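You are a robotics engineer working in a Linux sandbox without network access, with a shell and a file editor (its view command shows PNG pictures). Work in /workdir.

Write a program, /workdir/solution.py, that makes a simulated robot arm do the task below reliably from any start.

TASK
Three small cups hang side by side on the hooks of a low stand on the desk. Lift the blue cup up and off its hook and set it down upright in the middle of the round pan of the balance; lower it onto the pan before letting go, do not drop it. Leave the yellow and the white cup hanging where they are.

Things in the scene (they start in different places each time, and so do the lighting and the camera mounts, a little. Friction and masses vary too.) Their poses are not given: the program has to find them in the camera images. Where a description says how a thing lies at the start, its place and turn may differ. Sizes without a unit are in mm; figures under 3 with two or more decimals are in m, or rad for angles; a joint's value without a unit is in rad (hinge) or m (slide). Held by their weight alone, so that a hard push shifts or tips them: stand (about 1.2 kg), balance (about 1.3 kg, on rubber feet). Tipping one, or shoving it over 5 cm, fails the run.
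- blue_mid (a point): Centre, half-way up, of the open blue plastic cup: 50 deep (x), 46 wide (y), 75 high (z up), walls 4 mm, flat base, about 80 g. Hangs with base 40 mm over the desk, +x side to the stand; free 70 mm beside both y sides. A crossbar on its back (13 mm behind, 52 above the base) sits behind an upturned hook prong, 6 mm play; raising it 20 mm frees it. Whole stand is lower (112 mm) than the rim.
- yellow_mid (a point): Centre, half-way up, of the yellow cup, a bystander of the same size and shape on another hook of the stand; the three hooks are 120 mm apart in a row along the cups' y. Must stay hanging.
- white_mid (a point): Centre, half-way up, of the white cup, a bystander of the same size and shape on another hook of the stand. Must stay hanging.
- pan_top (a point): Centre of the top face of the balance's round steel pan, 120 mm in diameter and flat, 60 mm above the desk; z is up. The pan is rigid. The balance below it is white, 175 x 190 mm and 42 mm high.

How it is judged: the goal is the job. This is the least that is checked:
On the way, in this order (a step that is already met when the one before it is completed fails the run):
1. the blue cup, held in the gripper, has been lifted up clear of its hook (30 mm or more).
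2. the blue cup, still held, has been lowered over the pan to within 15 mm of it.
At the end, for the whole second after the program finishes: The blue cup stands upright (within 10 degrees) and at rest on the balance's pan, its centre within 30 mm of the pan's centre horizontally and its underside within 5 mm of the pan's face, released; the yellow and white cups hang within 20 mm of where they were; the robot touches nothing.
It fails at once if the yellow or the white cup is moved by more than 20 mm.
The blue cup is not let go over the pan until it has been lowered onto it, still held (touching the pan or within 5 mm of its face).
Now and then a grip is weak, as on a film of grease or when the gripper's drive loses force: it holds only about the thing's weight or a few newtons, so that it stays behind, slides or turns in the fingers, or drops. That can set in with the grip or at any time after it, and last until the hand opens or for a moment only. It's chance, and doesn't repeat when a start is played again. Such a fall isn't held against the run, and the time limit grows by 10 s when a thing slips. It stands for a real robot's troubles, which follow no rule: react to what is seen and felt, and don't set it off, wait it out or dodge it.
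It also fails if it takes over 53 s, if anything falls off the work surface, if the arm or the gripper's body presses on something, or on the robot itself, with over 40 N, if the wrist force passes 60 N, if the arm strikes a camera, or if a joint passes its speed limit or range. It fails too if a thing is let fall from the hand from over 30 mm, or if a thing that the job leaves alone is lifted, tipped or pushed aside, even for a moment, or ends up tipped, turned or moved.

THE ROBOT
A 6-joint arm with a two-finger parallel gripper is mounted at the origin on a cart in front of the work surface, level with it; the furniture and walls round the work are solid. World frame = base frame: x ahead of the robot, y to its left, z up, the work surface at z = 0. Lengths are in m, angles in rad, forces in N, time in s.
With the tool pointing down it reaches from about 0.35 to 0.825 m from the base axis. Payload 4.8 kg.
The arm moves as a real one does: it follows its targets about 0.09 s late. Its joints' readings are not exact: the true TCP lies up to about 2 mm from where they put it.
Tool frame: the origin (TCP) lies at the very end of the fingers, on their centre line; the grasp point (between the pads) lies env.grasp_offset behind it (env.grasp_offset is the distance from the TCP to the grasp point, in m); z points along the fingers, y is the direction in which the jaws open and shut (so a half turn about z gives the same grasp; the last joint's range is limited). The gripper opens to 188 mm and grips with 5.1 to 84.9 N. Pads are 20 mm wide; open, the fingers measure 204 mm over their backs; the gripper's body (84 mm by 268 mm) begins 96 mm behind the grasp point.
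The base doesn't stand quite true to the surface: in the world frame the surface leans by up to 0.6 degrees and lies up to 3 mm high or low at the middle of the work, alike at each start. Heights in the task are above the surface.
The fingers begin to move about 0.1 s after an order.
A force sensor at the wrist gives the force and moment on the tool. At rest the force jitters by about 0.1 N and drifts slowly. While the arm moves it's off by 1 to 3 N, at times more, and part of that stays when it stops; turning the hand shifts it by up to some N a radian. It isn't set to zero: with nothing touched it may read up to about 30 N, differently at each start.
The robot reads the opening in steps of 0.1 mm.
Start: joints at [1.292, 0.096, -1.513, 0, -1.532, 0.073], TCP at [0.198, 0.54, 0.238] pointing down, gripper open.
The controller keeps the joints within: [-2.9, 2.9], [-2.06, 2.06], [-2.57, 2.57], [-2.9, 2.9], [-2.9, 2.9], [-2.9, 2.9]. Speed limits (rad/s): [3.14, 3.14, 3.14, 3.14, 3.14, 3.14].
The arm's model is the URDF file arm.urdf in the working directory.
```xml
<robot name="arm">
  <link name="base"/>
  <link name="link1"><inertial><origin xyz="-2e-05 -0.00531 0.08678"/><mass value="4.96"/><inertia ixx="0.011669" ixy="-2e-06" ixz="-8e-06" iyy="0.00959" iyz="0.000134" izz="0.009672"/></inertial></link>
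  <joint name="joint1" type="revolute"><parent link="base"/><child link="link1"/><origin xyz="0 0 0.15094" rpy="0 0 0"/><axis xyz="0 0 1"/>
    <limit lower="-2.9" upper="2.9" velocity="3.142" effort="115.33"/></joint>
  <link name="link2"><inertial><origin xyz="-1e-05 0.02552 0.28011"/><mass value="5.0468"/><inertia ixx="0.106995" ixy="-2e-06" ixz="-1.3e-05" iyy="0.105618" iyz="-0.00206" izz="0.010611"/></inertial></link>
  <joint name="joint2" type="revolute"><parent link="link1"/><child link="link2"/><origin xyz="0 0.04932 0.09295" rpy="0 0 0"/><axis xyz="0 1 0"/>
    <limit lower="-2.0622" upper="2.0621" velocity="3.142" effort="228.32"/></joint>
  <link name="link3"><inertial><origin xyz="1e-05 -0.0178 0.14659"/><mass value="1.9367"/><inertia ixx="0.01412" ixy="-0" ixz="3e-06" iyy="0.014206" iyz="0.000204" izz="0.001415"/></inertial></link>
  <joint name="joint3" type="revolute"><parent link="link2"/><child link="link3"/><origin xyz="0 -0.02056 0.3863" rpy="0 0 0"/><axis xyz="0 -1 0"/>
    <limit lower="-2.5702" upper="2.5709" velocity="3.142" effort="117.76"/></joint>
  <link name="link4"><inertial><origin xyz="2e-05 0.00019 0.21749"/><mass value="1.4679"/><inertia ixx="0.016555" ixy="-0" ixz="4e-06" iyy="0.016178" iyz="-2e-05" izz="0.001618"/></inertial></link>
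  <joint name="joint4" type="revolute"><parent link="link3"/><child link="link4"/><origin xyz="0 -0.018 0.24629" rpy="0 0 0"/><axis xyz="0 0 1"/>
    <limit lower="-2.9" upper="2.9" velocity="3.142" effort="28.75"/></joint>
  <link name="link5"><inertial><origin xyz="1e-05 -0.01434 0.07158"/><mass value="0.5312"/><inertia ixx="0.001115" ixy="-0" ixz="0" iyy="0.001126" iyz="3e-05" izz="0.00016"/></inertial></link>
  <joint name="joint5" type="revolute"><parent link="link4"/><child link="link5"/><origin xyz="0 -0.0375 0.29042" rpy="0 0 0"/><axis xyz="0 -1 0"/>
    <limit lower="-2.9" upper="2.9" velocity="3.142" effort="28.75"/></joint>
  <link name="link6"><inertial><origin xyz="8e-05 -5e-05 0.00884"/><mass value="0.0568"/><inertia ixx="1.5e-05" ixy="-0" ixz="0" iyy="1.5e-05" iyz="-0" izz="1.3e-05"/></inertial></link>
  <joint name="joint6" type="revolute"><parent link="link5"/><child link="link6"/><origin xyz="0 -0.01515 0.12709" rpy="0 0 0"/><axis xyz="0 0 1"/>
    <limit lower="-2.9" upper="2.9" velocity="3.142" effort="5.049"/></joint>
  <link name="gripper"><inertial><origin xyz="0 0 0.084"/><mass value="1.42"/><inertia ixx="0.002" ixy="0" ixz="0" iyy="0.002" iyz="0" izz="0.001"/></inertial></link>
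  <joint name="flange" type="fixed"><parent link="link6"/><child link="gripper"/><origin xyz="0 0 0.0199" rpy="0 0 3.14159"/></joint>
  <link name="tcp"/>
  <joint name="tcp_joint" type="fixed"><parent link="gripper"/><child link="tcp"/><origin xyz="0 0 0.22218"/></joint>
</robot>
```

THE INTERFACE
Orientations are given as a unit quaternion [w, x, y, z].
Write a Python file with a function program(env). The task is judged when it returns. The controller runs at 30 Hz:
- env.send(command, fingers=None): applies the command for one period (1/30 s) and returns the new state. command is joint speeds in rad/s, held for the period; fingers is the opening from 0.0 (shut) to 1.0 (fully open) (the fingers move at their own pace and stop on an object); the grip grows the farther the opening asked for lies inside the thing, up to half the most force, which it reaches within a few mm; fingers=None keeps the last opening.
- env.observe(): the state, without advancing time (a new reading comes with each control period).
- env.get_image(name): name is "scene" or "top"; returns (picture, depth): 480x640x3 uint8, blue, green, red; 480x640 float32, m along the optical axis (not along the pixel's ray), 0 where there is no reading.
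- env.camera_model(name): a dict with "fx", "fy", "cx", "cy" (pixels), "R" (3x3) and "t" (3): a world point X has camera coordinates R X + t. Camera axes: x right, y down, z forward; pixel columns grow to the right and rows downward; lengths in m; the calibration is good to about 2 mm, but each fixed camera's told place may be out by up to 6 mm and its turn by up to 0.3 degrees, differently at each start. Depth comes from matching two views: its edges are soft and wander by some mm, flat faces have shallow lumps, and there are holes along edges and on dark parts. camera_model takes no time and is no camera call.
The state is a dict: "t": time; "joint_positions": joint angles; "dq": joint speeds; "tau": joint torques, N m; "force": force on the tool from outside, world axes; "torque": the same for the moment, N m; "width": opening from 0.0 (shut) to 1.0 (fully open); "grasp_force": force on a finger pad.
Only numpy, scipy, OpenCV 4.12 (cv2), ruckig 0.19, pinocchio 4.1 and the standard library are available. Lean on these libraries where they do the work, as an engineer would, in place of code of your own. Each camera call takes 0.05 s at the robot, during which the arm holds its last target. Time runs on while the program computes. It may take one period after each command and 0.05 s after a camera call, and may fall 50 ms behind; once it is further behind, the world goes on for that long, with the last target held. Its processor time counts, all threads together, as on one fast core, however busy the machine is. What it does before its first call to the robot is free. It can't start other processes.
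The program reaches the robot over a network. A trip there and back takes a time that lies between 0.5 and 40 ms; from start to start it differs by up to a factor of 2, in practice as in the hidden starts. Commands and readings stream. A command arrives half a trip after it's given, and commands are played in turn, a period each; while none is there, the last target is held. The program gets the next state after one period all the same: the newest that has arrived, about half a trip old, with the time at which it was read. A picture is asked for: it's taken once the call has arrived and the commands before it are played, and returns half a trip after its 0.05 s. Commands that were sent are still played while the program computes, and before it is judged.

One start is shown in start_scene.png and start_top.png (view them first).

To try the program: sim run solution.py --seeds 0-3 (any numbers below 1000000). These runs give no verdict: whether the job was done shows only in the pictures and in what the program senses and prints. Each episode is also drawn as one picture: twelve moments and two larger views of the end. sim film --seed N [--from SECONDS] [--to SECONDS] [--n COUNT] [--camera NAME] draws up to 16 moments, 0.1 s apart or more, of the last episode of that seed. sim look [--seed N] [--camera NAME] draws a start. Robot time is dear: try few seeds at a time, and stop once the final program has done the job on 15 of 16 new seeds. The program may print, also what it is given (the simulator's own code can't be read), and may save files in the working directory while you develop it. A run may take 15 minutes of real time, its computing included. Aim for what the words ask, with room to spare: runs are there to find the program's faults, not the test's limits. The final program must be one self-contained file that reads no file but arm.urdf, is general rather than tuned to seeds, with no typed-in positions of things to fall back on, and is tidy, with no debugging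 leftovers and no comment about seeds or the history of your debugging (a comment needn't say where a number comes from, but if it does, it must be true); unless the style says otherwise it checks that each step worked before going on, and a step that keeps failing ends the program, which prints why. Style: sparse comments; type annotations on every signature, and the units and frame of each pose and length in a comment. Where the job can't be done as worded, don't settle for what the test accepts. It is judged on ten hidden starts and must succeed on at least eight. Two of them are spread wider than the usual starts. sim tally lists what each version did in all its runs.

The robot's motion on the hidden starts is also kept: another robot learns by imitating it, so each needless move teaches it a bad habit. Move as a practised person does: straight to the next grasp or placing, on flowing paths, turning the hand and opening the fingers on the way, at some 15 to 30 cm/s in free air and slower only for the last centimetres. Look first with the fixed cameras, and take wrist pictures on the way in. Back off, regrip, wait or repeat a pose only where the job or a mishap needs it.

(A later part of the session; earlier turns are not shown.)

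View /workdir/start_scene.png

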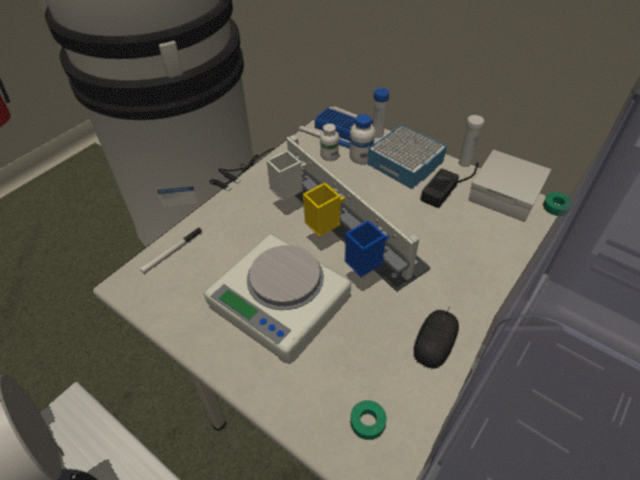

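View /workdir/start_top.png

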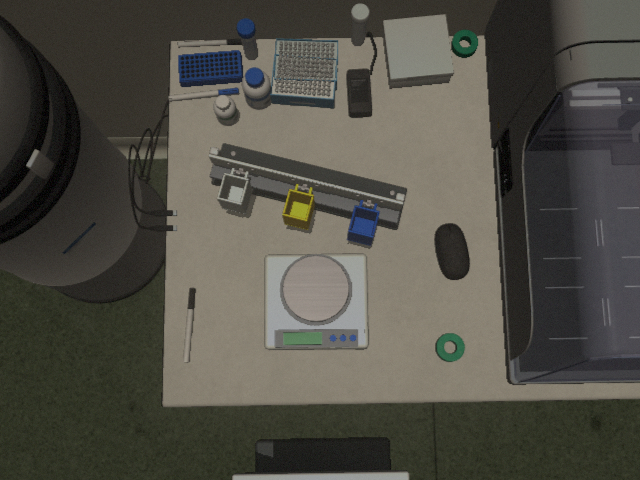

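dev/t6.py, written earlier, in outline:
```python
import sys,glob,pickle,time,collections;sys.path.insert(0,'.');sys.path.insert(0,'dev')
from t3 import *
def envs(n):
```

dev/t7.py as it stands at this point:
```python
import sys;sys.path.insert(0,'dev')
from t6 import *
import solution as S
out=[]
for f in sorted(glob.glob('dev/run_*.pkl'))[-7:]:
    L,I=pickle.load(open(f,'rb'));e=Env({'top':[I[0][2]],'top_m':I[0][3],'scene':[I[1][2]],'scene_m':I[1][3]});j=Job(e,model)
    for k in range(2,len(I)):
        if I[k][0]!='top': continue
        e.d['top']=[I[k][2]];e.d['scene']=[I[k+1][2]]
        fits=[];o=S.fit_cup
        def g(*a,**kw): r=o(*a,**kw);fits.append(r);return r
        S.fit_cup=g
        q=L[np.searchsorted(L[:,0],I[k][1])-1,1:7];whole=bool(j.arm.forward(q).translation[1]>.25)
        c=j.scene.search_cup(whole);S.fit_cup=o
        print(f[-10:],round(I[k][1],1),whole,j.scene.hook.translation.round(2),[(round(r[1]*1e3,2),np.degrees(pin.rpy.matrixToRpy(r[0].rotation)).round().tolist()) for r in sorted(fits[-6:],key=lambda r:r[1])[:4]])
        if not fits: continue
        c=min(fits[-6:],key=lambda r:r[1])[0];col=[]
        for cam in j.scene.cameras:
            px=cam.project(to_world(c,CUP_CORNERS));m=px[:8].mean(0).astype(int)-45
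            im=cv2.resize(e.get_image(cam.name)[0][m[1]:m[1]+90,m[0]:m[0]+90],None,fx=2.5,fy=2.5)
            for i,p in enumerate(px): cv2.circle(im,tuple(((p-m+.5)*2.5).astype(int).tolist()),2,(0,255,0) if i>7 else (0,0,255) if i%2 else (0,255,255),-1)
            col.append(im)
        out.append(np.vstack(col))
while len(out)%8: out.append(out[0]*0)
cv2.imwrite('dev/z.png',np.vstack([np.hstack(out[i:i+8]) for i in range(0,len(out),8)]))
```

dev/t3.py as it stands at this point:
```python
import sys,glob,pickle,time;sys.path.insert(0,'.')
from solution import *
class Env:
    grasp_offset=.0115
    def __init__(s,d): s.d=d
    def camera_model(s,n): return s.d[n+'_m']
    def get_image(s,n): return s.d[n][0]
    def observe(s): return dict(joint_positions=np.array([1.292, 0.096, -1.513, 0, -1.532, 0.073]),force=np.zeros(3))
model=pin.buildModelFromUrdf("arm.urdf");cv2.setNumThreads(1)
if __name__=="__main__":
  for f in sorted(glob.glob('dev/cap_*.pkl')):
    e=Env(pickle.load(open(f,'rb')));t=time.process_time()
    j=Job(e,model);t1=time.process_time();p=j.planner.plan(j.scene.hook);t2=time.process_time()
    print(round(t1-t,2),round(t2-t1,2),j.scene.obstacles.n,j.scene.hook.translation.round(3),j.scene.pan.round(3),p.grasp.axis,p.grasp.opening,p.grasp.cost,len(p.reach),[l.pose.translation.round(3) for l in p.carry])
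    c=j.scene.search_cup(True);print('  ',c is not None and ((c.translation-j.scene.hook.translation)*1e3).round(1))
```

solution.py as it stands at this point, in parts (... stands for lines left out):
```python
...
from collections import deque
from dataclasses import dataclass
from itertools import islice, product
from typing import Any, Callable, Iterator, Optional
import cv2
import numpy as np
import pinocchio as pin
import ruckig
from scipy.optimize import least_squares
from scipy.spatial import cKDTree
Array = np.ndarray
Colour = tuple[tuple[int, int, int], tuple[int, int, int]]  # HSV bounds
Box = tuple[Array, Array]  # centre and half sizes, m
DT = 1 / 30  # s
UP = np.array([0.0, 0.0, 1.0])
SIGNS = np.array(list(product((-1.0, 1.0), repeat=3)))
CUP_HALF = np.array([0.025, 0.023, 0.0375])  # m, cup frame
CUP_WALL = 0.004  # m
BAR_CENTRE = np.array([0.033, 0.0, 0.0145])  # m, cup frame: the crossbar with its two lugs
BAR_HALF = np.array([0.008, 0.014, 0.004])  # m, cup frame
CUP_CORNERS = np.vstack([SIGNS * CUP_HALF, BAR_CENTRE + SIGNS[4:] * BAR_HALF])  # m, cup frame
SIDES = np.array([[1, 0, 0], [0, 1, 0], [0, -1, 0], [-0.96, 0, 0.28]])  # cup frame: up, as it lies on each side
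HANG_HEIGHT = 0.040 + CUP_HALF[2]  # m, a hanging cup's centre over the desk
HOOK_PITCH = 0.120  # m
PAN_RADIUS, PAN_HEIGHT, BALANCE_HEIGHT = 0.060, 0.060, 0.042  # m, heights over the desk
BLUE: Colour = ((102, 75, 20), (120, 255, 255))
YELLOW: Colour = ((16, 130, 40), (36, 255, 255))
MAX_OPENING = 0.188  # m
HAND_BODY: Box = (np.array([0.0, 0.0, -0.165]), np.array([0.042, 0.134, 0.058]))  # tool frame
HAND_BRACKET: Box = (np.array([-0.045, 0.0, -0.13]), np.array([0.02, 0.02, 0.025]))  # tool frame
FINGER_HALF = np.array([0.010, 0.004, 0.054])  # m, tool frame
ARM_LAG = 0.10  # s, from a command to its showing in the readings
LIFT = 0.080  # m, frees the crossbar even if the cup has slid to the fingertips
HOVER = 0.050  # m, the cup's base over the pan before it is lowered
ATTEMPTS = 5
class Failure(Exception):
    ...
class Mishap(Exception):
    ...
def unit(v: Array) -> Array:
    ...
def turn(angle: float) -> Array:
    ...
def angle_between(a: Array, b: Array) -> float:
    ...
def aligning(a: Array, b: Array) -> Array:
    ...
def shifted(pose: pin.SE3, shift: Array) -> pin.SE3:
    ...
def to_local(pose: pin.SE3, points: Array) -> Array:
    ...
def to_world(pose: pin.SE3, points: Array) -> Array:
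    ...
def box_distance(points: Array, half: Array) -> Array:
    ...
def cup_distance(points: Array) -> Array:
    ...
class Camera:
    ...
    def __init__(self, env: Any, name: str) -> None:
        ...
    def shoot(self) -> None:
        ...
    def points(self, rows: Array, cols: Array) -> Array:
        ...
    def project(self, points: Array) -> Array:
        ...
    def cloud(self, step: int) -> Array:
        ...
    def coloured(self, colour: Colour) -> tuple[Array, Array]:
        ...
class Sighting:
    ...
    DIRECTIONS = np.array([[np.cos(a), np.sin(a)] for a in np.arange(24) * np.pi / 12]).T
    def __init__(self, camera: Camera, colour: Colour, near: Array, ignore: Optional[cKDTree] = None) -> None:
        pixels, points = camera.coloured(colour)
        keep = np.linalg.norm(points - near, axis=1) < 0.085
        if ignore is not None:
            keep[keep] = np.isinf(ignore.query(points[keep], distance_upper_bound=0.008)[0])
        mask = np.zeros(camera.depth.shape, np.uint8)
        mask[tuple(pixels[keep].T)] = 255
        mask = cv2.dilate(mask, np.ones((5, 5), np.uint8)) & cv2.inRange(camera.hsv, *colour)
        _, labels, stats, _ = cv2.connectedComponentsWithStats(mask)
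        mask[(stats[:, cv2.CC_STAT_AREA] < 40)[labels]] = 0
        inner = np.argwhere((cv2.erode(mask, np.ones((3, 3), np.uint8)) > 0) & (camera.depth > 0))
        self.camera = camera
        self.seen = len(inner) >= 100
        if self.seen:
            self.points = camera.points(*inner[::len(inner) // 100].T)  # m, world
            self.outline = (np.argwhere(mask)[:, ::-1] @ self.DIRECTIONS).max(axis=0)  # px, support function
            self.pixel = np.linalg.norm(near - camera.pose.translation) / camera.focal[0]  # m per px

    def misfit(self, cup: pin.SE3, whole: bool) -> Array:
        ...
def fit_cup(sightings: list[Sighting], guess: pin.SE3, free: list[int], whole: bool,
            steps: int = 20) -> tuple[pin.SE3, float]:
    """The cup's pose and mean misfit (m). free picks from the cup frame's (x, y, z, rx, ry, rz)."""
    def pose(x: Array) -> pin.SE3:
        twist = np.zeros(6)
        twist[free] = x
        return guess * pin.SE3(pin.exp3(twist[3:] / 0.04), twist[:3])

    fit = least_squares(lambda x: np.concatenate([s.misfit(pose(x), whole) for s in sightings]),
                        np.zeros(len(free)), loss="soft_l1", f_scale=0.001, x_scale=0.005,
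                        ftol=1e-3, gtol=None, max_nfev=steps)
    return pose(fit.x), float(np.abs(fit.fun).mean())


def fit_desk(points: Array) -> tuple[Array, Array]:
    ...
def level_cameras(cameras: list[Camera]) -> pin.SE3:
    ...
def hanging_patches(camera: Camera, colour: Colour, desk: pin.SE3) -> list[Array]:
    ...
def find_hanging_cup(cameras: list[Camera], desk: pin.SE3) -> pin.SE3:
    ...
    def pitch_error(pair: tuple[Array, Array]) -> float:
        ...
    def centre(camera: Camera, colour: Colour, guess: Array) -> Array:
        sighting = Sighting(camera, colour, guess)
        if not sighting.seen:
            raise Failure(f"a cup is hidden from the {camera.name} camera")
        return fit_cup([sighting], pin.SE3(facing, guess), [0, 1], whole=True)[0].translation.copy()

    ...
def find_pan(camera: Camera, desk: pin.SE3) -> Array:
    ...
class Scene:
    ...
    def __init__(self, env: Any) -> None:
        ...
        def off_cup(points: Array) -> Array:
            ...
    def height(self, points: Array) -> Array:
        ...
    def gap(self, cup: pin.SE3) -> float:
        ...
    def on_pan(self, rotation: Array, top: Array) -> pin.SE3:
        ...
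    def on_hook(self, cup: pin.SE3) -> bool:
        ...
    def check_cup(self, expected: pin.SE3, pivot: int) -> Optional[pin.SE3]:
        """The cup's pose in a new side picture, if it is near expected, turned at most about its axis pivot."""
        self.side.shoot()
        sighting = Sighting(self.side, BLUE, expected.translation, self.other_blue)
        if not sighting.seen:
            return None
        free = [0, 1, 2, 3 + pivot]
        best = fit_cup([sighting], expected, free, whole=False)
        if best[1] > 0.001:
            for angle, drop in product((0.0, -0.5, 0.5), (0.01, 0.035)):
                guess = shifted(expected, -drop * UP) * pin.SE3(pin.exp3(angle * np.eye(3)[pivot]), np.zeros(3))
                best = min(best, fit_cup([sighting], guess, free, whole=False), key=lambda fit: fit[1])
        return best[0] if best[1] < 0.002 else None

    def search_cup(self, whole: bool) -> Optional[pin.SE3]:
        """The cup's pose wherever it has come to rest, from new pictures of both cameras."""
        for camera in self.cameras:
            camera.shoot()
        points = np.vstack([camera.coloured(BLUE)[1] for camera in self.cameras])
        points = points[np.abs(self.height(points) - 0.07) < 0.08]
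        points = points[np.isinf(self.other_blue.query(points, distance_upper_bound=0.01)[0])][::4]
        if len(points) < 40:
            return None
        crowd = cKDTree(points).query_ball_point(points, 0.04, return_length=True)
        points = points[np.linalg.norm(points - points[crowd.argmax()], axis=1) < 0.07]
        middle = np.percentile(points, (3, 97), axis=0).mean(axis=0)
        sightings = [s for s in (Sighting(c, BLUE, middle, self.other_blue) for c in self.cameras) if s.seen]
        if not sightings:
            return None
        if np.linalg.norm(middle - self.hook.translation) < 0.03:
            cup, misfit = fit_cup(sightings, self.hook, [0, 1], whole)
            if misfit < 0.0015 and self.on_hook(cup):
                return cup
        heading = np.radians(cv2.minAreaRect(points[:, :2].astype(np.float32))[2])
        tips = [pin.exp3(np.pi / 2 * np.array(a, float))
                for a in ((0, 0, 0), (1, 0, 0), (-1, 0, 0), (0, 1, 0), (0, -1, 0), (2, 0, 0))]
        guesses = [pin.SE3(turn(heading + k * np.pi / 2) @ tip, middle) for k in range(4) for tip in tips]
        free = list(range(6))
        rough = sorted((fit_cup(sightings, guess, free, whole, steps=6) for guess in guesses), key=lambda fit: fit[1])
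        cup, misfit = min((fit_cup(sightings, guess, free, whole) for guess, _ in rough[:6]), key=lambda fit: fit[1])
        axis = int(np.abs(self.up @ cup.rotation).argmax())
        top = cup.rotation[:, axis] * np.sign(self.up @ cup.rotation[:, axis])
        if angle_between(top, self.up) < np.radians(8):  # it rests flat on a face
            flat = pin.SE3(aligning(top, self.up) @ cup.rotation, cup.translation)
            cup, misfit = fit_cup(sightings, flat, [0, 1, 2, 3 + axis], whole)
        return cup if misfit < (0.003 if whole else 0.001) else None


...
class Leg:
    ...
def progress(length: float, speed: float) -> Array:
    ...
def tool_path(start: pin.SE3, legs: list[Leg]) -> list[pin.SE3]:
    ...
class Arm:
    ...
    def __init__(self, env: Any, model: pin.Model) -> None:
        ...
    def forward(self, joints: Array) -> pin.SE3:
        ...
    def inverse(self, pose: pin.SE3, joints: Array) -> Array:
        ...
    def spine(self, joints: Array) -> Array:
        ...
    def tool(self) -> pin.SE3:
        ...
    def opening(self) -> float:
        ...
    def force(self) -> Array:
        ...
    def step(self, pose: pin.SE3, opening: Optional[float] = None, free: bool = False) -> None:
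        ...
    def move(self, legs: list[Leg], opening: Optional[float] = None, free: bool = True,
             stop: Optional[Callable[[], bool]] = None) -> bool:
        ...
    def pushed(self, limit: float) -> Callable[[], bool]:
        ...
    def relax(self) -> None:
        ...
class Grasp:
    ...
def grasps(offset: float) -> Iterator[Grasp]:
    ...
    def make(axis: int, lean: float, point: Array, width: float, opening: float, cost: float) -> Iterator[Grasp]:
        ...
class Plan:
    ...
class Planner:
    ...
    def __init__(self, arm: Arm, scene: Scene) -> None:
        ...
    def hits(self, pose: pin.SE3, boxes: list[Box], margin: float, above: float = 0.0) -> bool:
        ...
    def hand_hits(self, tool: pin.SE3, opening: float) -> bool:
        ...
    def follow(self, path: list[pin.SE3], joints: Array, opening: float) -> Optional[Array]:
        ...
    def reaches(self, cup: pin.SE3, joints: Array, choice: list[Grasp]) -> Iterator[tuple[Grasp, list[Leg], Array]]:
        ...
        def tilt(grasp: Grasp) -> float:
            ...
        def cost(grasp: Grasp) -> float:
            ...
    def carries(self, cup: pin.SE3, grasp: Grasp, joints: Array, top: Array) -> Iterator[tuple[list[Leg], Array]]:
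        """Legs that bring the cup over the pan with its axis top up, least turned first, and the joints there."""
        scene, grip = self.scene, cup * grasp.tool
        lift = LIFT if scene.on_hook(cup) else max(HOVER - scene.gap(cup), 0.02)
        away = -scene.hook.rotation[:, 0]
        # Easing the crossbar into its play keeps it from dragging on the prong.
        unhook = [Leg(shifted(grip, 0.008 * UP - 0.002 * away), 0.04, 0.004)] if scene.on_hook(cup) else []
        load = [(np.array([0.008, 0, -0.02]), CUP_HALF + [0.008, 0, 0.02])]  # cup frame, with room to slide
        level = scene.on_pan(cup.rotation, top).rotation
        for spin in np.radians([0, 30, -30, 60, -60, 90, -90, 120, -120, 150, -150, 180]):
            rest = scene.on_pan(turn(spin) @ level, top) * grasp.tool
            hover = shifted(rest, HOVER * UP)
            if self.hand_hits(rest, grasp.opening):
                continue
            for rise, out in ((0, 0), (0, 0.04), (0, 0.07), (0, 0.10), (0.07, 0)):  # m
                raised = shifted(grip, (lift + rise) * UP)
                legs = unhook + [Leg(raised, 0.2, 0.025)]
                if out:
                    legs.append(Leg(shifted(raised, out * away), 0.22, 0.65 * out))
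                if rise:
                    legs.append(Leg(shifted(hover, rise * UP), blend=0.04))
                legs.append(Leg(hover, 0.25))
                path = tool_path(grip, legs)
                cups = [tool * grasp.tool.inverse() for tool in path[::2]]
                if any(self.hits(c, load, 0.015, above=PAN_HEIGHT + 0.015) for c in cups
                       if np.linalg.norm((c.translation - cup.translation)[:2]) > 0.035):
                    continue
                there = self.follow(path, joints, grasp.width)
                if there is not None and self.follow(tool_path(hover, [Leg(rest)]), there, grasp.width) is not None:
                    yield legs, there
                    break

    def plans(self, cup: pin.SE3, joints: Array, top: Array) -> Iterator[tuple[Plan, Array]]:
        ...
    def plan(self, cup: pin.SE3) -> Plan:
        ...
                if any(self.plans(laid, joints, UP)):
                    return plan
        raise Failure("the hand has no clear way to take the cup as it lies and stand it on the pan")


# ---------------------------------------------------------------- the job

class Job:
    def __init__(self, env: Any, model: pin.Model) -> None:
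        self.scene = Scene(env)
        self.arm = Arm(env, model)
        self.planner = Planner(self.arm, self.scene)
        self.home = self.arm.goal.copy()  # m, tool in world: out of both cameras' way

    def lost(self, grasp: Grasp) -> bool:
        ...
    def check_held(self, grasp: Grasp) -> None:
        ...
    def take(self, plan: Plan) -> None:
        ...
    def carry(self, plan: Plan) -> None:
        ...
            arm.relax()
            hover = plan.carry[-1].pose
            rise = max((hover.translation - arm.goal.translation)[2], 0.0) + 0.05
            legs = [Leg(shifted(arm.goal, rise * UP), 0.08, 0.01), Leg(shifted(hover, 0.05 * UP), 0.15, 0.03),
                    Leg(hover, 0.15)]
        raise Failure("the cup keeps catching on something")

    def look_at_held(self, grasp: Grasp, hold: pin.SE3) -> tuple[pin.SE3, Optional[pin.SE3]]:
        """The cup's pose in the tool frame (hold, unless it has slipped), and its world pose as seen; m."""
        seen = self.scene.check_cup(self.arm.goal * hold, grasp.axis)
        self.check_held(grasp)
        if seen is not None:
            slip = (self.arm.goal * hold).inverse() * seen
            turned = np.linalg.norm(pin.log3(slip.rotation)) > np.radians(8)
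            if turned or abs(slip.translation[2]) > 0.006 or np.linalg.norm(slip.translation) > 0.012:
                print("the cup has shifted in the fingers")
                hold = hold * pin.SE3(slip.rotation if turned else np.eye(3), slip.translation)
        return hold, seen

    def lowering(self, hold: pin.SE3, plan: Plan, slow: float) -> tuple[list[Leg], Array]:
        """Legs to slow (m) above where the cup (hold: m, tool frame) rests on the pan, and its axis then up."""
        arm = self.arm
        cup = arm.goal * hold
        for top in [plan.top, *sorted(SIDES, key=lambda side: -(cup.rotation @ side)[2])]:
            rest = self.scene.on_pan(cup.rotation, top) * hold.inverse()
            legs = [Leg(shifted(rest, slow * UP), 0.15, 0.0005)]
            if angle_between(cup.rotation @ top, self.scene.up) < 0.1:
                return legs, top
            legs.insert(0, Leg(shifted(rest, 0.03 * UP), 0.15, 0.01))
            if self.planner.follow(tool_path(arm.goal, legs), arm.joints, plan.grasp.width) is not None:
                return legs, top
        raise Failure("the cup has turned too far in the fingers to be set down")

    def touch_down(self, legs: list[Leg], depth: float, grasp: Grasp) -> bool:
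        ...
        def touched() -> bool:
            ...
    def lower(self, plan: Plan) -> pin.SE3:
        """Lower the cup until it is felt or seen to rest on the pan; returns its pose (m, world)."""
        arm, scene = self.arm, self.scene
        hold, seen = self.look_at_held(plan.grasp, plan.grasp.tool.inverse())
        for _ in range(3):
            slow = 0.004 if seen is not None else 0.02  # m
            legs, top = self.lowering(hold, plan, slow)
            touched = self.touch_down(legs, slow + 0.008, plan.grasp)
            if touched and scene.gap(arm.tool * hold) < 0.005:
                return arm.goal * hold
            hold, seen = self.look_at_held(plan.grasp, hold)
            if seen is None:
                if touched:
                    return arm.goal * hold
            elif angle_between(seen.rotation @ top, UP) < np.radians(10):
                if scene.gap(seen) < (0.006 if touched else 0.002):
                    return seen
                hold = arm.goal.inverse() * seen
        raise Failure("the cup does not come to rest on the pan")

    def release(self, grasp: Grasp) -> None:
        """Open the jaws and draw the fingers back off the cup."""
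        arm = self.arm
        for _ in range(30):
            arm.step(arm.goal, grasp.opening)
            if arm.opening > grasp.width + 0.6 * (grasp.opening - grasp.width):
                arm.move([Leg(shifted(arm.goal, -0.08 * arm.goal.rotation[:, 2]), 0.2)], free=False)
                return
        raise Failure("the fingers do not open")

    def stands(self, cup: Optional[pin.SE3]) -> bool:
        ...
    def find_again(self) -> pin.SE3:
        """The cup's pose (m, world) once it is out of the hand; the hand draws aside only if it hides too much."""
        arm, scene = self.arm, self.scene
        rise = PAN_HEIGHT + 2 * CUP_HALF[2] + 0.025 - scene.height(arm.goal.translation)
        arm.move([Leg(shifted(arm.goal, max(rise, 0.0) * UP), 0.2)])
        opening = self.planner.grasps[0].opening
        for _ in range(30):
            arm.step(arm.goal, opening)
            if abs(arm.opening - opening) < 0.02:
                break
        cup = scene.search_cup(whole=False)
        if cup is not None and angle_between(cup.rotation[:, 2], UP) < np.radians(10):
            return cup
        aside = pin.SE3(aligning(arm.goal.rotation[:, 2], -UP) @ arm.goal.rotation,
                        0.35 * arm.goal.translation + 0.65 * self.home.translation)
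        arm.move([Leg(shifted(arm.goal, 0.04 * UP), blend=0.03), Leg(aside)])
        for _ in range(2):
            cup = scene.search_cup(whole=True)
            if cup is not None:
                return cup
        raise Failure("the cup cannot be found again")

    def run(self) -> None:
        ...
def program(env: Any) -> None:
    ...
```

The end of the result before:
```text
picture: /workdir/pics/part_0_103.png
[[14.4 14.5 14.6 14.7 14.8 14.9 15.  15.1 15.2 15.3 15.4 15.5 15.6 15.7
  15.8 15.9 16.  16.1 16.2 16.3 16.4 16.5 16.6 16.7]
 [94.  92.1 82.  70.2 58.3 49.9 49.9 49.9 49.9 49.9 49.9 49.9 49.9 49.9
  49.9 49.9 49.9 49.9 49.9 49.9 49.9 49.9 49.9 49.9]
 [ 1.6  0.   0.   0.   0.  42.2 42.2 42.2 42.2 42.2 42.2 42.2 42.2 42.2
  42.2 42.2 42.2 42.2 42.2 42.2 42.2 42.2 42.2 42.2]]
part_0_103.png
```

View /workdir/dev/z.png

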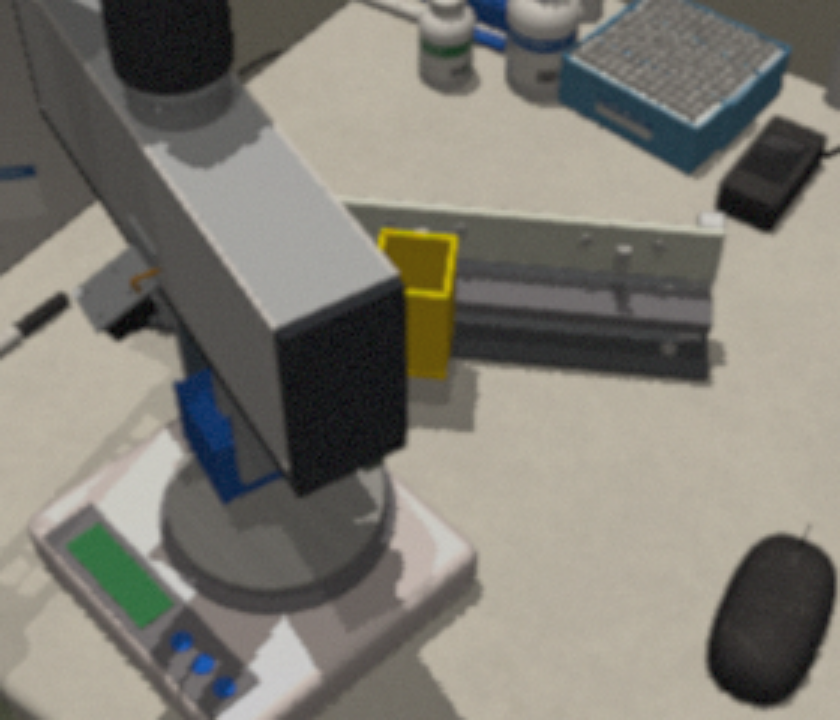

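```bash
cd /workdir; python3 - <<'E'
s=open('solution.py').read()
a=s.index("        if self.seen:\n");b=s.index("    \"\"\"The cup's pose and mean misfit")
s=s[:a]+'''        if not self.seen:
            return
        points = camera.points(*inner.T)
        self.points = points[::len(points) // 100]  # m, world
        self.pixel = np.linalg.norm(near - camera.pose.translation) / camera.focal[0]  # m per px
        pixels = np.argwhere(mask)
        reach = pixels[:, ::-1] @ self.DIRECTIONS
        self.outline = reach.max(axis=0)  # px, support function

        # Where the outline borders on something higher than the cup, the cup may go on behind it.
        rim = np.argwhere((cv2.dilate(mask, np.ones((9, 9), np.uint8)) > mask) & (camera.depth > 0))
        rim_heights = camera.points(*rim.T)[:, 2]
        self.cut = np.zeros(len(self.outline), bool)
        for i, tip in enumerate(pixels[reach.argmax(axis=0)]):
            own = points[np.argsort(np.abs(inner - tip).sum(axis=1))[:12], 2].max()
            self.cut[i] = np.sum(rim_heights[np.abs(rim - tip).max(axis=1) <= 4] > own + 0.006) >= 3

    def misfit(self, cup: pin.SE3) -> Array:
        """Depth and outline residuals (m) for a pose of the cup."""
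        model = (self.camera.project(to_world(cup, CUP_CORNERS)) @ self.DIRECTIONS).max(axis=0)
        excess = (self.outline - model) * self.pixel
        weight = np.where(excess > 0, 1.5, np.where(self.cut, 0.05, 1.0))
        return np.r_[0.5 * cup_distance(to_local(cup, self.points)), weight * excess]


def fit_cup(sightings: list[Sighting], guess: pin.SE3, free: list[int], steps: int = 20) -> tuple[pin.SE3, float]:
'''+s[b:]
s=s.replace("s.misfit(pose(x), whole)","s.misfit(pose(x))").replace("[0, 1], whole=True)","[0, 1])").replace("[0, 1], whole)","[0, 1])").replace("free, whole, steps=6","free, steps=6").replace("free, whole) for","free) for").replace("3 + axis], whole)","3 + axis])")
a=s.index("        free = [0, 1, 2, 3 + pivot]");b=s.index("    def search_cup")
s=s[:a]+'''        cup, misfit = fit_cup([sighting], expected, [0, 1, 2])
        if misfit > 0.0008:
            fits = [fit_cup([sighting], shifted(expected, -drop * UP) * pin.SE3(pin.exp3(angle * np.eye(3)[pivot]), 0 * UP),
                            [0, 1, 2, 3 + pivot]) for angle, drop in product((0.0, -0.5, 0.5), (0.005, 0.03))]
            best = min(fits, key=lambda fit: fit[1])
            if best[1] < 0.7 * misfit:
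                cup, misfit = best
        return cup if misfit < 0.002 else None

'''+s[b:]
s=s.replace("def search_cup(self, whole: bool)","def search_cup(self, tolerance: float)").replace("from new pictures of both cameras.","from new pictures, if it fits within tolerance (m).").replace("misfit < (0.003 if whole else 0.001)","misfit < tolerance").replace("search_cup(whole=False)","search_cup(0.001)").replace("search_cup(whole=True)","search_cup(0.003)")
s=s.replace("""        for spin in np.radians([0, 30, -30, 60, -60, 90, -90, 120, -120, 150, -150, 180]):
""","""        sight = unit((scene.pan - scene.side.pose.translation) * [1, 1, 0])

        def cost(spin: float) -> float:
            hides_cup = abs((turn(spin) @ level @ grasp.tool.rotation[:, 1]) @ sight) > np.cos(np.radians(25))
            return abs(spin) + 1.2 * hides_cup

        for spin in sorted(np.radians(np.arange(180, -180, -30)), key=cost):
""")
s=s.replace("""        for top in [plan.top, *sorted(SIDES, key=lambda side: -(cup.rotation @ side)[2])]:
""","""        as_held = self.scene.up @ cup.rotation
        for top in [plan.top, *sorted([UP, *SIDES], key=lambda side: -side @ as_held)[:2]]:
""").replace("""        raise Failure("the cup has turned too far in the fingers to be set down")
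""","""        return [Leg(shifted(arm.goal, (slow - self.scene.gap(cup)) * UP), 0.15, 0.0005)], as_held
""")
open('solution.py','w').write(s)
E
cat > dev/t10.py <<'E'
import sys;sys.path.insert(0,'dev')
from t6 import *
import solution as S
for f in sorted(glob.glob('dev/run_*.pkl')):
    L,I=pickle.load(open(f,'rb'));e=Env({'top':[I[0][2]],'top_m':I[0][3],'scene':[I[1][2]],'scene_m':I[1][3]});j=Job(e,model)
    for k in range(2,len(I)):
        r=L[np.searchsorted(L[:,0],I[k][1])-1]
        if I[k][0]=='top' or I[k-1][0]=='top' or r[11]<20 or r[10]<40: continue
        T=j.arm.forward(r[1:7]);e.d['scene']=[I[k][2]];best=None;j.scene.side.shoot();si=Sighting(j.scene.side,BLUE,T.translation,j.scene.other_blue)
        gs=[g for g in j.planner.grasps if abs(g.width-r[10]/1e3)<.002]
        if not gs or not si.seen: print('unseen');continue
        if r[10]<48: gs=gs[:0]+[g for g in gs if g.cost==0]
        g=min(gs,key=lambda g:np.abs(si.misfit(T*g.tool.inverse())).mean());X=T*g.tool.inverse();o=[]
        for dz,an in((0,0),(.02,0),(.04,0),(0,.26),(.02,-.5)):
            c=j.scene.check_cup(shifted(X,dz*UP)*pin.SE3(pin.exp3(an*np.eye(3)[g.axis]),0*UP),g.axis)
            o.append('None' if c is None else '%5.1f %5.1f %5.1f r%3.0f'%(*((c.translation-X.translation)*1e3),np.degrees(np.linalg.norm(pin.log3(c.rotation@X.rotation.T)))))
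        print(f[-10:-4],g.axis,si.cut.sum(),round(fit_cup([si],X,[0,1,2])[1]*1e3,2),' | '.join(o))
E
sed -i 's/search_cup(True)/search_cup(.003)/' dev/t3.py; sed -i 's/search_cup(whole)/search_cup(.003)/;s/\[-7:\]/[4:]/' dev/t7.py; export OMP_NUM_THREADS=1; python3 dev/t10.py; python3 dev/t3.py; python3 dev/t7.py | cut -c1-150
```

```text
520522 1 13 0.67   1.1  -4.7   3.5 r  0 |   0.8  -4.9   4.1 r  0 |   0.8  -4.9   4.1 r  0 |   1.1  -4.9   3.7 r  2 |   1.1  -4.9   3.7 r  2
720854 1 10 0.73  -0.3   1.6   4.3 r  0 |   0.3  -0.4   4.7 r  0 |   0.3  -0.4   4.7 r  0 |  -0.3   1.7   4.0 r  1 |  -0.3   1.7   4.0 r  1
782203 1 10 0.72   2.6   2.0   1.5 r  0 |   2.0  -1.6   4.5 r  0 |   2.0  -1.7   4.5 r  0 |   2.6   2.0   1.9 r  0 |   2.6   2.0   1.9 r  0
349628 1 11 0.59  -0.7   2.4   2.5 r  0 |  -0.7   2.4   2.4 r  0 |  -3.5  -0.4   7.7 r  0 |  -0.7   2.5   2.6 r  0 |  -0.7   2.5   2.6 r  0
817533 1 9 0.69   1.5  -0.7   1.1 r  0 |   1.2  -2.6   3.2 r  0 |   1.2  -2.6   3.6 r  0 |   1.4  -2.8   4.0 r  3 |   1.3  -2.9   4.4 r  3
858615 1 11 0.98  -1.5   1.7   2.2 r  0 |  -1.8   1.6   2.6 r  0 |  -1.8   1.6   2.6 r  0 |  -1.2   1.7   2.7 r  2 |  -1.2   1.5   3.0 r  3
844278 0 10 2.47 -14.7   5.6   9.9 r 85 | -14.7   5.5   9.9 r 85 | -14.5   7.6   3.1 r 83 | None | -14.4   6.5   9.2 r 86
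844278 0 12 1.65 -14.6   5.4  12.2 r 86 |  -4.0  -0.8   6.8 r  0 | -13.9   5.9   8.3 r 91 |  -5.2   1.4   0.8 r 15 | -14.6   5.4  12.2 r 86
279214 0 11 0.8   1.8   1.5   2.8 r  0 |   0.4  -1.5   6.9 r  0 |   0.8  -1.3   6.1 r  2 |  -0.9   1.5   2.1 r 15 |   1.8  -1.3   6.4 r  7
279214 0 13 0.64  -0.2   0.2   6.5 r  0 |  -0.6  -0.2   6.6 r  0 |  -0.7  -1.0   6.7 r  0 |   0.1   1.2   5.7 r  3 |   0.1   1.2   5.7 r  3
279214 0 0 1.6  -0.0   0.1   1.1 r  0 |  -0.1  -0.2   1.4 r  0 |  -0.3  -1.2   8.8 r  0 |  -0.3   3.3   4.3 r 15 |  -0.0   2.4   0.7 r  5
162547 0 2 0.92  -6.4   3.4   3.8 r  0 |  -6.0   0.4   5.6 r  0 |  -9.6  -0.6   8.8 r  0 |  -6.5   3.3   3.8 r  0 |  -6.4   3.4   3.3 r  1
662908 1 5 0.88   1.6  -4.4  -0.3 r  0 |   1.8  -5.8   1.0 r  0 |   2.0  -7.1   1.8 r  0 |   1.7  -4.4  -0.3 r  0 |   1.7  -4.4  -0.3 r  0
591696 0 0 0.78  -3.5  -2.2  -2.5 r  0 |  -3.5  -2.2  -2.5 r  0 |  -6.7  -3.9   2.7 r  0 |  -3.6  -2.0  -2.3 r  1 |  -3.6  -2.0  -2.3 r  1
137620 1 5 0.9   0.4   1.0   1.7 r  0 |   0.3   1.0   1.8 r  0 |  -2.4  -2.2   7.9 r  0 |  -1.0  -0.1   6.3 r 15 |   0.5   0.6   2.0 r  2
481929 0 14 0.63   0.8  -2.2   2.4 r  0 |   0.8  -2.3   2.9 r  0 |   0.8  -2.3   2.9 r  0 |  -0.1  -1.8  -0.6 r 15 |   1.0  -2.2   1.7 r  2
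071052 1 13 0.75   0.5  -0.7   1.9 r  0 |   0.5  -0.7   1.9 r  0 |   0.5  -0.7   1.9 r  0 |   1.1   0.6   1.7 r  1 |   1.1   0.6   1.7 r  1
0.18 0.04 10015 [0.56  0.042 0.08 ] [0.433 0.065 0.063] 1 0.09 0.0 2 [array([0.562, 0.042, 0.08 ]), array([0.56 , 0.042, 0.152]), array([0.434, 0.064, 0.143])]
   [-0. -0. -0.]
0.2 0.06 9950 [ 0.643 -0.164  0.074] [0.488 0.038 0.058] 1 0.09 0.0 2 [array([ 0.645, -0.163,  0.075]), array([ 0.643, -0.163,  0.147]), array([ 0.573, -0.17 ,  0.147]), array([0.489, 0.038, 0.138])]
   [ 0.  -0.2 -0. ]
0.17 0.04 9771 [0.644 0.055 0.074] [ 0.518 -0.03   0.057] 1 0.09 0.0 2 [array([0.646, 0.055, 0.074]), array([0.644, 0.055, 0.146]), array([ 0.518, -0.03 ,  0.137])]
   [ 0.  0. -0.]
0.19 0.04 10320 [0.657 0.083 0.079] [0.463 0.037 0.062] 1 0.09 0.0 2 [array([0.659, 0.083, 0.08 ]), array([0.657, 0.083, 0.152]), array([0.463, 0.037, 0.142])]
   [-0.   0.1  0. ]
0.17 0.04 10998 [0.535 0.045 0.075] [0.42  0.093 0.058] 1 0.09 0.0 2 [array([0.537, 0.045, 0.075]), array([0.535, 0.045, 0.147]), array([0.42 , 0.093, 0.138])]
   [ 0.  0. -0.]
0.19 0.05 10073 [ 0.568 -0.121  0.073] [0.424 0.025 0.057] 1 0.09 0.0 2 [array([ 0.57 , -0.121,  0.074]), array([ 0.568, -0.121,  0.146]), array([0.424, 0.025, 0.137])]
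   [ 0. -0. -0.]
390678.pkl 7.6 False [ 0.63 -0.1   0.07] [(1.02, [90.0, 0.0, 59.0]), (1.27, [100.0, -85.0, 47.0]), (1.28, [-91.0, -5.0, -115.0]), (1.29, [-95.0, 86.0,
390678.pkl 10.2 True [ 0.63 -0.1   0.07] [(0.79, [90.0, 0.0, 59.0]), (1.02, [104.0, -86.0, 46.0]), (1.03, [-91.0, -2.0, -115.0]), (1.03, [-104.0, 86.0
817533.pkl 7.2 False [0.6  0.02 0.07] [(0.55, [-0.0, 0.0, -0.0]), (0.59, [-179.0, 4.0, 0.0]), (0.65, [-3.0, -5.0, -179.0]), (0.76, [179.0, -2.0, -178.
858615.pkl 7.2 False [0.63 0.02 0.08] [(1.52, [-180.0, -0.0, 23.0]), (1.52, [0.0, 0.0, 23.0]), (1.58, [-1.0, -2.0, -157.0]), (1.66, [180.0, -1.0, -158
858615.pkl 9.8 True [0.63 0.02 0.08] [(0.83, [0.0, 0.0, 25.0]), (1.18, [-1.0, -6.0, -154.0]), (1.48, [-179.0, -3.0, 24.0]), (1.52, [2.0, -1.0, 113.0])
196229.pkl 7.6 False [ 0.63 -0.1   0.07] [(0.72, [91.0, 2.0, 70.0]), (0.75, [90.0, 0.0, 70.0]), (0.84, [-4.0, 89.0, -27.0]), (0.9, [-90.0, -2.0, -114.
196229.pkl 10.1 True [ 0.63 -0.1   0.07] [(0.76, [90.0, 0.0, 68.0]), (0.99, [89.0, -84.0, 67.0]), (1.0, [-88.0, 85.0, -111.0]), (1.01, [-95.0, 1.0, 67
844278.pkl 6.4 False [0.52 0.17 0.08] [(2.13, [-0.0, 0.0, -15.0]), (2.17, [-177.0, 0.0, -13.0]), (2.37, [1.0, -12.0, 165.0]), (2.47, [-175.0, 1.0, 68.
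844278.pkl 8.9 True [0.52 0.17 0.08] [(0.96, [-0.0, 0.0, -12.0]), (1.32, [-2.0, -6.0, 169.0]), (1.5, [-179.0, -0.0, -11.0]), (1.54, [6.0, -0.0, 80.0])
844278.pkl 13.4 False [0.52 0.17 0.08] [(0.77, [-0.0, 0.0, -16.0]), (0.9, [-1.0, -5.0, 163.0]), (1.01, [-179.0, 14.0, 151.0]), (1.14, [-177.0, -5.0, -
279214.pkl 7.0 False [0.64 0.08 0.08] [(1.73, [169.0, -81.0, 9.0]), (1.78, [-167.0, 79.0, -168.0]), (1.88, [97.0, -7.0, 87.0]), (1.97, [-98.0, 8.0, -9
279214.pkl 9.5 True [0.64 0.08 0.08] [(0.62, [90.0, 0.0, 90.0]), (0.84, [-43.0, 89.0, -42.0]), (0.84, [43.0, -89.0, 138.0]), (0.89, [-90.0, 0.0, -88.0
279214.pkl 16.9 False [0.64 0.08 0.08] [(0.87, [172.0, -90.0, 14.0]), (0.89, [29.0, 88.0, 35.0]), (0.95, [90.0, -4.0, 88.0]), (1.17, [119.0, -88.0, -1
279214.pkl 19.4 True [0.64 0.08 0.08] [(0.82, [90.0, 0.0, 91.0]), (0.93, [-75.0, -86.0, -102.0]), (0.94, [74.0, 87.0, 77.0]), (1.05, [-91.0, 2.0, 90.0
162547.pkl 7.6 False [ 0.64 -0.13  0.08] [(1.43, [90.0, -0.0, 134.0]), (1.62, [-94.0, 6.0, -41.0]), (1.69, [-114.0, -78.0, -18.0]), (1.7, [116.0, 80.0
162547.pkl 10.2 True [ 0.64 -0.13  0.08] [(0.76, [90.0, -0.0, 134.0]), (1.03, [-89.0, 1.0, 135.0]), (1.04, [-95.0, 5.0, -39.0]), (1.05, [-122.0, -86.0
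162547.pkl 18.7 False [ 0.64 -0.13  0.08] [(0.56, [90.0, -0.0, 134.0]), (0.87, [-91.0, -1.0, -40.0]), (0.93, [83.0, 88.0, 127.0]), (0.93, [-83.0, -88.
162547.pkl 21.4 True [ 0.64 -0.13  0.08] [(0.73, [90.0, -0.0, 135.0]), (0.97, [109.0, 84.0, 155.0]), (0.97, [-109.0, -84.0, -25.0]), (1.02, [-91.0, 3.
662908.pkl 6.8 False [ 0.67 -0.11  0.08] [(0.79, [-0.0, 0.0, 15.0])]
591696.pkl 6.6 False [0.65 0.12 0.08] [(2.96, [105.0, -90.0, 19.0]), (2.98, [-161.0, -88.0, 103.0]), (3.16, [91.0, 11.0, 38.0]), (3.18, [-96.0, -18.0,
591696.pkl 9.1 True [0.65 0.12 0.08] [(0.81, [-90.0, 0.0, 35.0]), (0.97, [-157.0, -89.0, 101.0]), (1.0, [90.0, -2.0, 34.0]), (1.02, [163.0, 89.0, -74.
481929.pkl 7.6 False [ 0.63 -0.1   0.07] [(0.7, [90.0, 0.0, 66.0]), (0.9, [170.0, 89.0, 146.0]), (0.9, [-170.0, -89.0, -34.0]), (0.92, [-91.0, -1.0, -
481929.pkl 10.0 True [ 0.63 -0.1   0.07] [(0.86, [90.0, 0.0, 67.0]), (0.99, [-96.0, 2.0, 68.0]), (1.01, [82.0, -86.0, 74.0]), (1.01, [-76.0, 86.0, -10
071052.pkl 6.4 False [0.52 0.17 0.08] [(2.02, [-0.0, 0.0, -14.0]), (2.19, [-171.0, -4.0, -10.0]), (2.2, [1.0, -5.0, 169.0]), (2.27, [177.0, 17.0, -102
071052.pkl 8.8 True [0.52 0.17 0.08] [(0.97, [-0.0, 0.0, -12.0]), (1.26, [-3.0, -9.0, 170.0]), (1.48, [-7.0, 1.0, -100.0]), (1.49, [7.0, 1.0, 81.0])]
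```

```bash
cd /workdir; python3 - <<'E'
s=open('solution.py').read()
s=s.replace("reach.max(axis=0)  # px","reach.max(axis=0) + 0.5  # px")
s=s.replace('''            fits = [fit_cup([sighting], shifted(expected, -drop * UP) * pin.SE3(pin.exp3(angle * np.eye(3)[pivot]), 0 * UP),
                            [0, 1, 2, 3 + pivot]) for angle, drop in product((0.0, -0.5, 0.5), (0.005, 0.03))]
            best = min(fits, key=lambda fit: fit[1])
''','''            guesses = [pin.SE3(expected.rotation @ pin.exp3(angle * np.eye(3)[pivot]), expected.translation - drop * UP)
                       for angle, drop in product((0.0, -0.5, 0.5), (0.005, 0.03))]
            best = min((fit_cup([sighting], guess, [0, 1, 2, 3 + pivot]) for guess in guesses), key=lambda fit: fit[1])
''')
a=s.index("    def look_at_held");b=s.index("    def lowering")
s=s[:a]+'''    def look_at_held(self, grasp: Grasp, hold: pin.SE3) -> Optional[pin.SE3]:
        """The pose (m, world) in which the cup is seen; hold is where it should be (m, tool frame)."""
        seen = self.scene.check_cup(self.arm.goal * hold, grasp.axis)
        self.check_held(grasp)
        return seen

'''+s[b:]
a=s.index("        hold, seen = self.look_at_held(plan.grasp, plan.grasp.tool");b=s.index("    def release")
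s=s[:a]+'''        hold = plan.grasp.tool.inverse()  # m, cup in the tool frame
        seen = self.look_at_held(plan.grasp, hold)
        slow = 0.004  # m, crept before the expected touch
        if seen is None:
            slow = 0.03
        elif has_slipped(arm.goal * hold, seen):
            print("the cup has shifted in the fingers")
            hold, slow = arm.goal.inverse() * seen, 0.01
        for _ in range(3):
            legs, top = self.lowering(hold, plan, slow)
            touched = self.touch_down(legs, slow + 0.008, plan.grasp)
            if touched and scene.gap(arm.tool * hold) < 0.005:
                return arm.goal * hold
            seen = self.look_at_held(plan.grasp, hold)
            if seen is None:
                return arm.goal * hold
            if angle_between(seen.rotation @ top, UP) < np.radians(10) and scene.gap(seen) < 0.007:
                return seen
            hold, slow = arm.goal.inverse() * seen, 0.01
        raise Failure("the cup does not come to rest on the pan")

'''+s[b:]
s=s.replace("""            if seen is None:
                return arm.goal * hold
            if angle""","""            if seen is None:
                if touched:
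                    return arm.goal * hold
                hold, slow = arm.goal.inverse() * shifted(arm.goal * hold, 0.012 * UP), 0.004
                continue
            if angle""")
s=s.replace("class Job:",'''def has_slipped(expected: pin.SE3, seen: pin.SE3) -> bool:
    """Whether the cup has sunk, shifted or turned by more than a picture can err (poses: m, world)."""
    shift = seen.translation - expected.translation
    turned = np.linalg.norm(pin.log3(seen.rotation @ expected.rotation.T))
    return bool(shift[2] < -0.005 or np.linalg.norm(shift[:2]) > 0.012 or turned > np.radians(8))


class Job:''')
open('solution.py','w').write(s)
E
OMP_NUM_THREADS=1 python3 dev/t10.py | cut -c1-90; awk 'length>120{print FILENAME": "FNR}' solution.py; sed -n '/^# -* the job/,$p' solution.py
```

```text
520522 1 13 0.65   0.6  -4.4   3.4 r  0 |   0.5  -4.6   3.8 r  0 |   0.5  -4.6   3.8 r  0 
720854 1 10 0.72  -0.3   1.3   3.3 r  0 |  -0.4   1.3   3.3 r  0 |  -0.4   1.3   3.3 r  0 
782203 1 10 0.66   2.1   2.1   0.6 r  0 |  -0.5  -1.5   5.2 r  0 |  -0.6  -1.5   5.2 r  0 
349628 1 11 0.57  -2.3   1.9   1.0 r  0 |  -2.2   1.8   1.0 r  0 |  -2.3   1.9   0.9 r  0 
817533 1 9 0.65   1.5  -0.5  -0.2 r  0 |  -0.2  -2.9   3.4 r  0 |  -0.3  -3.1   4.7 r  0 |
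858615 1 11 0.98  -1.6   1.6   1.0 r  0 |  -1.7   1.5   1.1 r  0 |  -1.7   1.6   1.0 r  0 
844278 0 10 2.62 None | -12.0   6.5   7.9 r 63 | -11.8   6.0  13.4 r 73 | -12.0   6.5   7.
844278 0 12 1.87  -4.2   1.3   4.2 r  0 | -11.9   5.1   8.9 r 70 | -12.1   5.0  15.5 r 74 
279214 0 11 0.76   1.2   1.2   2.7 r  0 |  -0.1  -1.6   6.8 r  0 |  -0.3  -1.5   6.4 r  1 
279214 0 13 0.63  -1.1   0.3   6.5 r  0 |  -1.2  -0.4   6.5 r  0 |  -1.2  -0.4   6.5 r  0 
279214 0 0 1.46  -0.1   0.1   2.4 r  0 |  -0.2  -0.6   8.8 r  0 |  -0.4  -1.3   8.9 r  0 |
162547 0 2 0.83  -6.5   2.9   4.2 r  0 |  -6.2   0.4   6.2 r  0 |  -9.8  -0.8   9.9 r  0 |
662908 1 5 0.77   1.6  -4.5  -0.8 r  0 |   1.6  -4.5  -0.7 r  0 |  -1.0  -8.7   5.4 r  0 |
591696 0 0 0.7  -3.8  -2.9  -1.6 r  0 |  -3.9  -2.9  -1.4 r  0 |  -7.0  -5.2   3.3 r  0 | 
137620 1 5 0.84   0.4   1.1   1.2 r  0 |   0.4   1.0   1.6 r  0 |  -0.5   0.4   3.0 r  0 |
481929 0 14 0.6  -0.9  -2.8   2.1 r  0 |  -0.9  -2.8   2.1 r  0 |  -0.9  -2.9   2.2 r  0 |
071052 1 13 0.75   0.4  -0.6   1.3 r  0 |   0.4  -0.6   1.3 r  0 |   0.4  -0.6   1.3 r  0 
# ---------------------------------------------------------------- the job

def has_slipped(expected: pin.SE3, seen: pin.SE3) -> bool:
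    """Whether the cup has sunk, shifted or turned by more than a picture can err (poses: m, world)."""
    shift = seen.translation - expected.translation
    turned = np.linalg.norm(pin.log3(seen.rotation @ expected.rotation.T))
    return bool(shift[2] < -0.005 or np.linalg.norm(shift[:2]) > 0.012 or turned > np.radians(8))


class Job:
    def __init__(self, env: Any, model: pin.Model) -> None:
        self.scene = Scene(env)
        self.arm = Arm(env, model)
        self.planner = Planner(self.arm, self.scene)
        self.home = self.arm.goal.copy()  # m, tool in world: out of both cameras' way

    def lost(self, grasp: Grasp) -> bool:
        return self.arm.opening < max(grasp.width - 0.008, grasp.width / 2)

    def check_held(self, grasp: Grasp) -> None:
        if self.lost(grasp):
            raise Mishap("the cup slipped out of the fingers")

    def take(self, plan: Plan) -> None:
        """Reach for the cup and shut the jaws, yielding along them if the cup is off centre."""
        arm, grasp = self.arm, plan.grasp
        if arm.move(plan.reach, grasp.opening, stop=arm.pushed(12.0)):
            arm.relax()
            self.release(grasp)
            raise Mishap("the hand met something on its way to the cup")
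        jaw, zero = arm.goal.rotation[:, 1].copy(), arm.force
        openings = deque(maxlen=3)
        for tick in range(45):
            push = (arm.force - zero) @ jaw
            excess = push - np.clip(push, -2.0, 2.0)
            order = grasp.opening - 0.12 * DT * (tick + 1)
            arm.step(shifted(arm.goal, np.clip(0.0012 * excess, -0.02, 0.02) * DT * jaw),
                     order if order > max(grasp.width - 0.004, 0.0) else 0.0, free=order > grasp.width + 0.012)
            openings.append(arm.opening)
            if order < grasp.width - 0.012 and np.ptp(openings) < 0.0004 and abs(excess) < 1.0:
                break
        if self.lost(grasp) or arm.opening > grasp.width + 0.008 or arm.state["grasp_force"] < 10.0:
            reason = f"no firm grip ({arm.opening * 1000:.0f} mm, {arm.state['grasp_force']:.0f} N)"
            self.release(grasp)
            raise Mishap(reason)

    def carry(self, plan: Plan) -> None:
        """Lift the cup and bring it over the pan; if it catches, go on slowly and higher."""
        arm = self.arm
        yielded = arm.goal.translation - plan.reach[-1].pose.translation  # m, world
        legs = [Leg(shifted(leg.pose, yielded), leg.speed, leg.blend) for leg in plan.carry[:-1]] + plan.carry[-1:]
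        for _ in range(2):
            caught = arm.pushed(14.0)
            stopped = arm.move(legs, stop=lambda: self.lost(plan.grasp) or caught())
            self.check_held(plan.grasp)
            if not stopped:
                return
            arm.relax()
            hover = plan.carry[-1].pose
            rise = max((hover.translation - arm.goal.translation)[2], 0.0) + 0.05
            legs = [Leg(shifted(arm.goal, rise * UP), 0.08, 0.01), Leg(shifted(hover, 0.05 * UP), 0.15, 0.03),
                    Leg(hover, 0.15)]
        raise Failure("the cup keeps catching on something")

    def look_at_held(self, grasp: Grasp, hold: pin.SE3) -> Optional[pin.SE3]:
        """The pose (m, world) in which the cup is seen; hold is where it should be (m, tool frame)."""
        seen = self.scene.check_cup(self.arm.goal * hold, grasp.axis)
        self.check_held(grasp)
        return seen

    def lowering(self, hold: pin.SE3, plan: Plan, slow: float) -> tuple[list[Leg], Array]:
        """Legs to slow (m) above where the cup (hold: m, tool frame) rests on the pan, and its axis then up."""
        arm = self.arm
        cup = arm.goal * hold
        as_held = self.scene.up @ cup.rotation
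        for top in [plan.top, *sorted([UP, *SIDES], key=lambda side: -side @ as_held)[:2]]:
            rest = self.scene.on_pan(cup.rotation, top) * hold.inverse()
            legs = [Leg(shifted(rest, slow * UP), 0.15, 0.0005)]
            if angle_between(cup.rotation @ top, self.scene.up) < 0.1:
                return legs, top
            legs.insert(0, Leg(shifted(rest, 0.03 * UP), 0.15, 0.01))
            if self.planner.follow(tool_path(arm.goal, legs), arm.joints, plan.grasp.width) is not None:
                return legs, top
        return [Leg(shifted(arm.goal, (slow - self.scene.gap(cup)) * UP), 0.15, 0.0005)], as_held

    def touch_down(self, legs: list[Leg], depth: float, grasp: Grasp) -> bool:
        """Follow legs, then creep down by up to depth (m); returns whether the pan was felt."""
        arm = self.arm
        zero, creep_from = arm.force[2], legs[-1].pose  # N; m, tool in world

        def touched() -> bool:
            creeping = arm.trail[0][2] < creep_from.translation[2] + 0.001
            return arm.force[2] - zero > (2.0 if creeping else 5.0)

        creep = Leg(shifted(creep_from, -depth * UP), 0.01)
        stopped = arm.move(legs + [creep], free=False, stop=lambda: self.lost(grasp) or touched())
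        self.check_held(grasp)
        if stopped and (arm.tool.translation - arm.goal.translation)[2] > 0.005:
            arm.relax()
        return stopped

    def lower(self, plan: Plan) -> pin.SE3:
        """Lower the cup until it is felt or seen to rest on the pan; returns its pose (m, world)."""
        arm, scene = self.arm, self.scene
        hold = plan.grasp.tool.inverse()  # m, cup in the tool frame
        seen = self.look_at_held(plan.grasp, hold)
        slow = 0.004  # m, crept before the expected touch
        if seen is None:
            slow = 0.03
        elif has_slipped(arm.goal * hold, seen):
            print("the cup has shifted in the fingers")
            hold, slow = arm.goal.inverse() * seen, 0.01
        for _ in range(3):
            legs, top = self.lowering(hold, plan, slow)
            touched = self.touch_down(legs, slow + 0.008, plan.grasp)
            if touched and scene.gap(arm.tool * hold) < 0.005:
                return arm.goal * hold
            seen = self.look_at_held(plan.grasp, hold)
            if seen is None:
                if touched:
                    return arm.goal * hold
                hold, slow = arm.goal.inverse() * shifted(arm.goal * hold, 0.012 * UP), 0.004
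                continue
            if angle_between(seen.rotation @ top, UP) < np.radians(10) and scene.gap(seen) < 0.007:
                return seen
            hold, slow = arm.goal.inverse() * seen, 0.01
        raise Failure("the cup does not come to rest on the pan")

    def release(self, grasp: Grasp) -> None:
        """Open the jaws and draw the fingers back off the cup."""
        arm = self.arm
        for _ in range(30):
            arm.step(arm.goal, grasp.opening)
            if arm.opening > grasp.width + 0.6 * (grasp.opening - grasp.width):
                arm.move([Leg(shifted(arm.goal, -0.08 * arm.goal.rotation[:, 2]), 0.2)], free=False)
                return
        raise Failure("the fingers do not open")

    def stands(self, cup: Optional[pin.SE3]) -> bool:
        """Whether cup (m, world) is upright in the middle of the pan, as far as a picture tells."""
        return cup is not None and bool(angle_between(cup.rotation[:, 2], UP) < np.radians(15)
                                        and np.linalg.norm((cup.translation - self.scene.pan)[:2]) < 0.018
                                        and abs(self.scene.gap(cup)) < 0.012)

    def find_again(self) -> pin.SE3:
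        """The cup's pose (m, world) once it is out of the hand; the hand draws aside only if it hides too much."""
        arm, scene = self.arm, self.scene
        rise = PAN_HEIGHT + 2 * CUP_HALF[2] + 0.025 - scene.height(arm.goal.translation)
        arm.move([Leg(shifted(arm.goal, max(rise, 0.0) * UP), 0.2)])
        opening = self.planner.grasps[0].opening
        for _ in range(30):
            arm.step(arm.goal, opening)
            if abs(arm.opening - opening) < 0.02:
                break
        cup = scene.search_cup(0.001)
        if cup is not None and angle_between(cup.rotation[:, 2], UP) < np.radians(10):
            return cup
        aside = pin.SE3(aligning(arm.goal.rotation[:, 2], -UP) @ arm.goal.rotation,
                        0.35 * arm.goal.translation + 0.65 * self.home.translation)
        arm.move([Leg(shifted(arm.goal, 0.04 * UP), blend=0.03), Leg(aside)])
        for _ in range(2):
            cup = scene.search_cup(0.003)
            if cup is not None:
                return cup
        raise Failure("the cup cannot be found again")

    def run(self) -> None:
        cup = self.scene.hook
        for attempt in range(1, ATTEMPTS + 1):
            plan = self.planner.plan(cup)
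            try:
                self.take(plan)
                self.carry(plan)
                cup = self.lower(plan)
                self.release(plan.grasp)
                seen = self.scene.check_cup(cup, plan.grasp.axis)
                if seen is None or np.linalg.norm(pin.log3(seen.rotation @ cup.rotation.T)) > np.radians(15):
                    cup = self.find_again()
                else:
                    cup = pin.SE3(cup.rotation, seen.translation)
                if self.stands(cup):
                    return
                print(f"attempt {attempt}: the cup is not yet standing in the middle of the pan")
            except Mishap as mishap:
                print(f"attempt {attempt}: {mishap}")
                cup = self.find_again()
        raise Failure(f"no success in {ATTEMPTS} attempts")


def program(env: Any) -> None:
    cv2.setNumThreads(1)
    model = pin.buildModelFromUrdf("arm.urdf")
    try:
        Job(env, model).run()
        print("done: the blue cup stands on the pan")
    except Failure as failure:
        print(f"stopped: {failure}")
```

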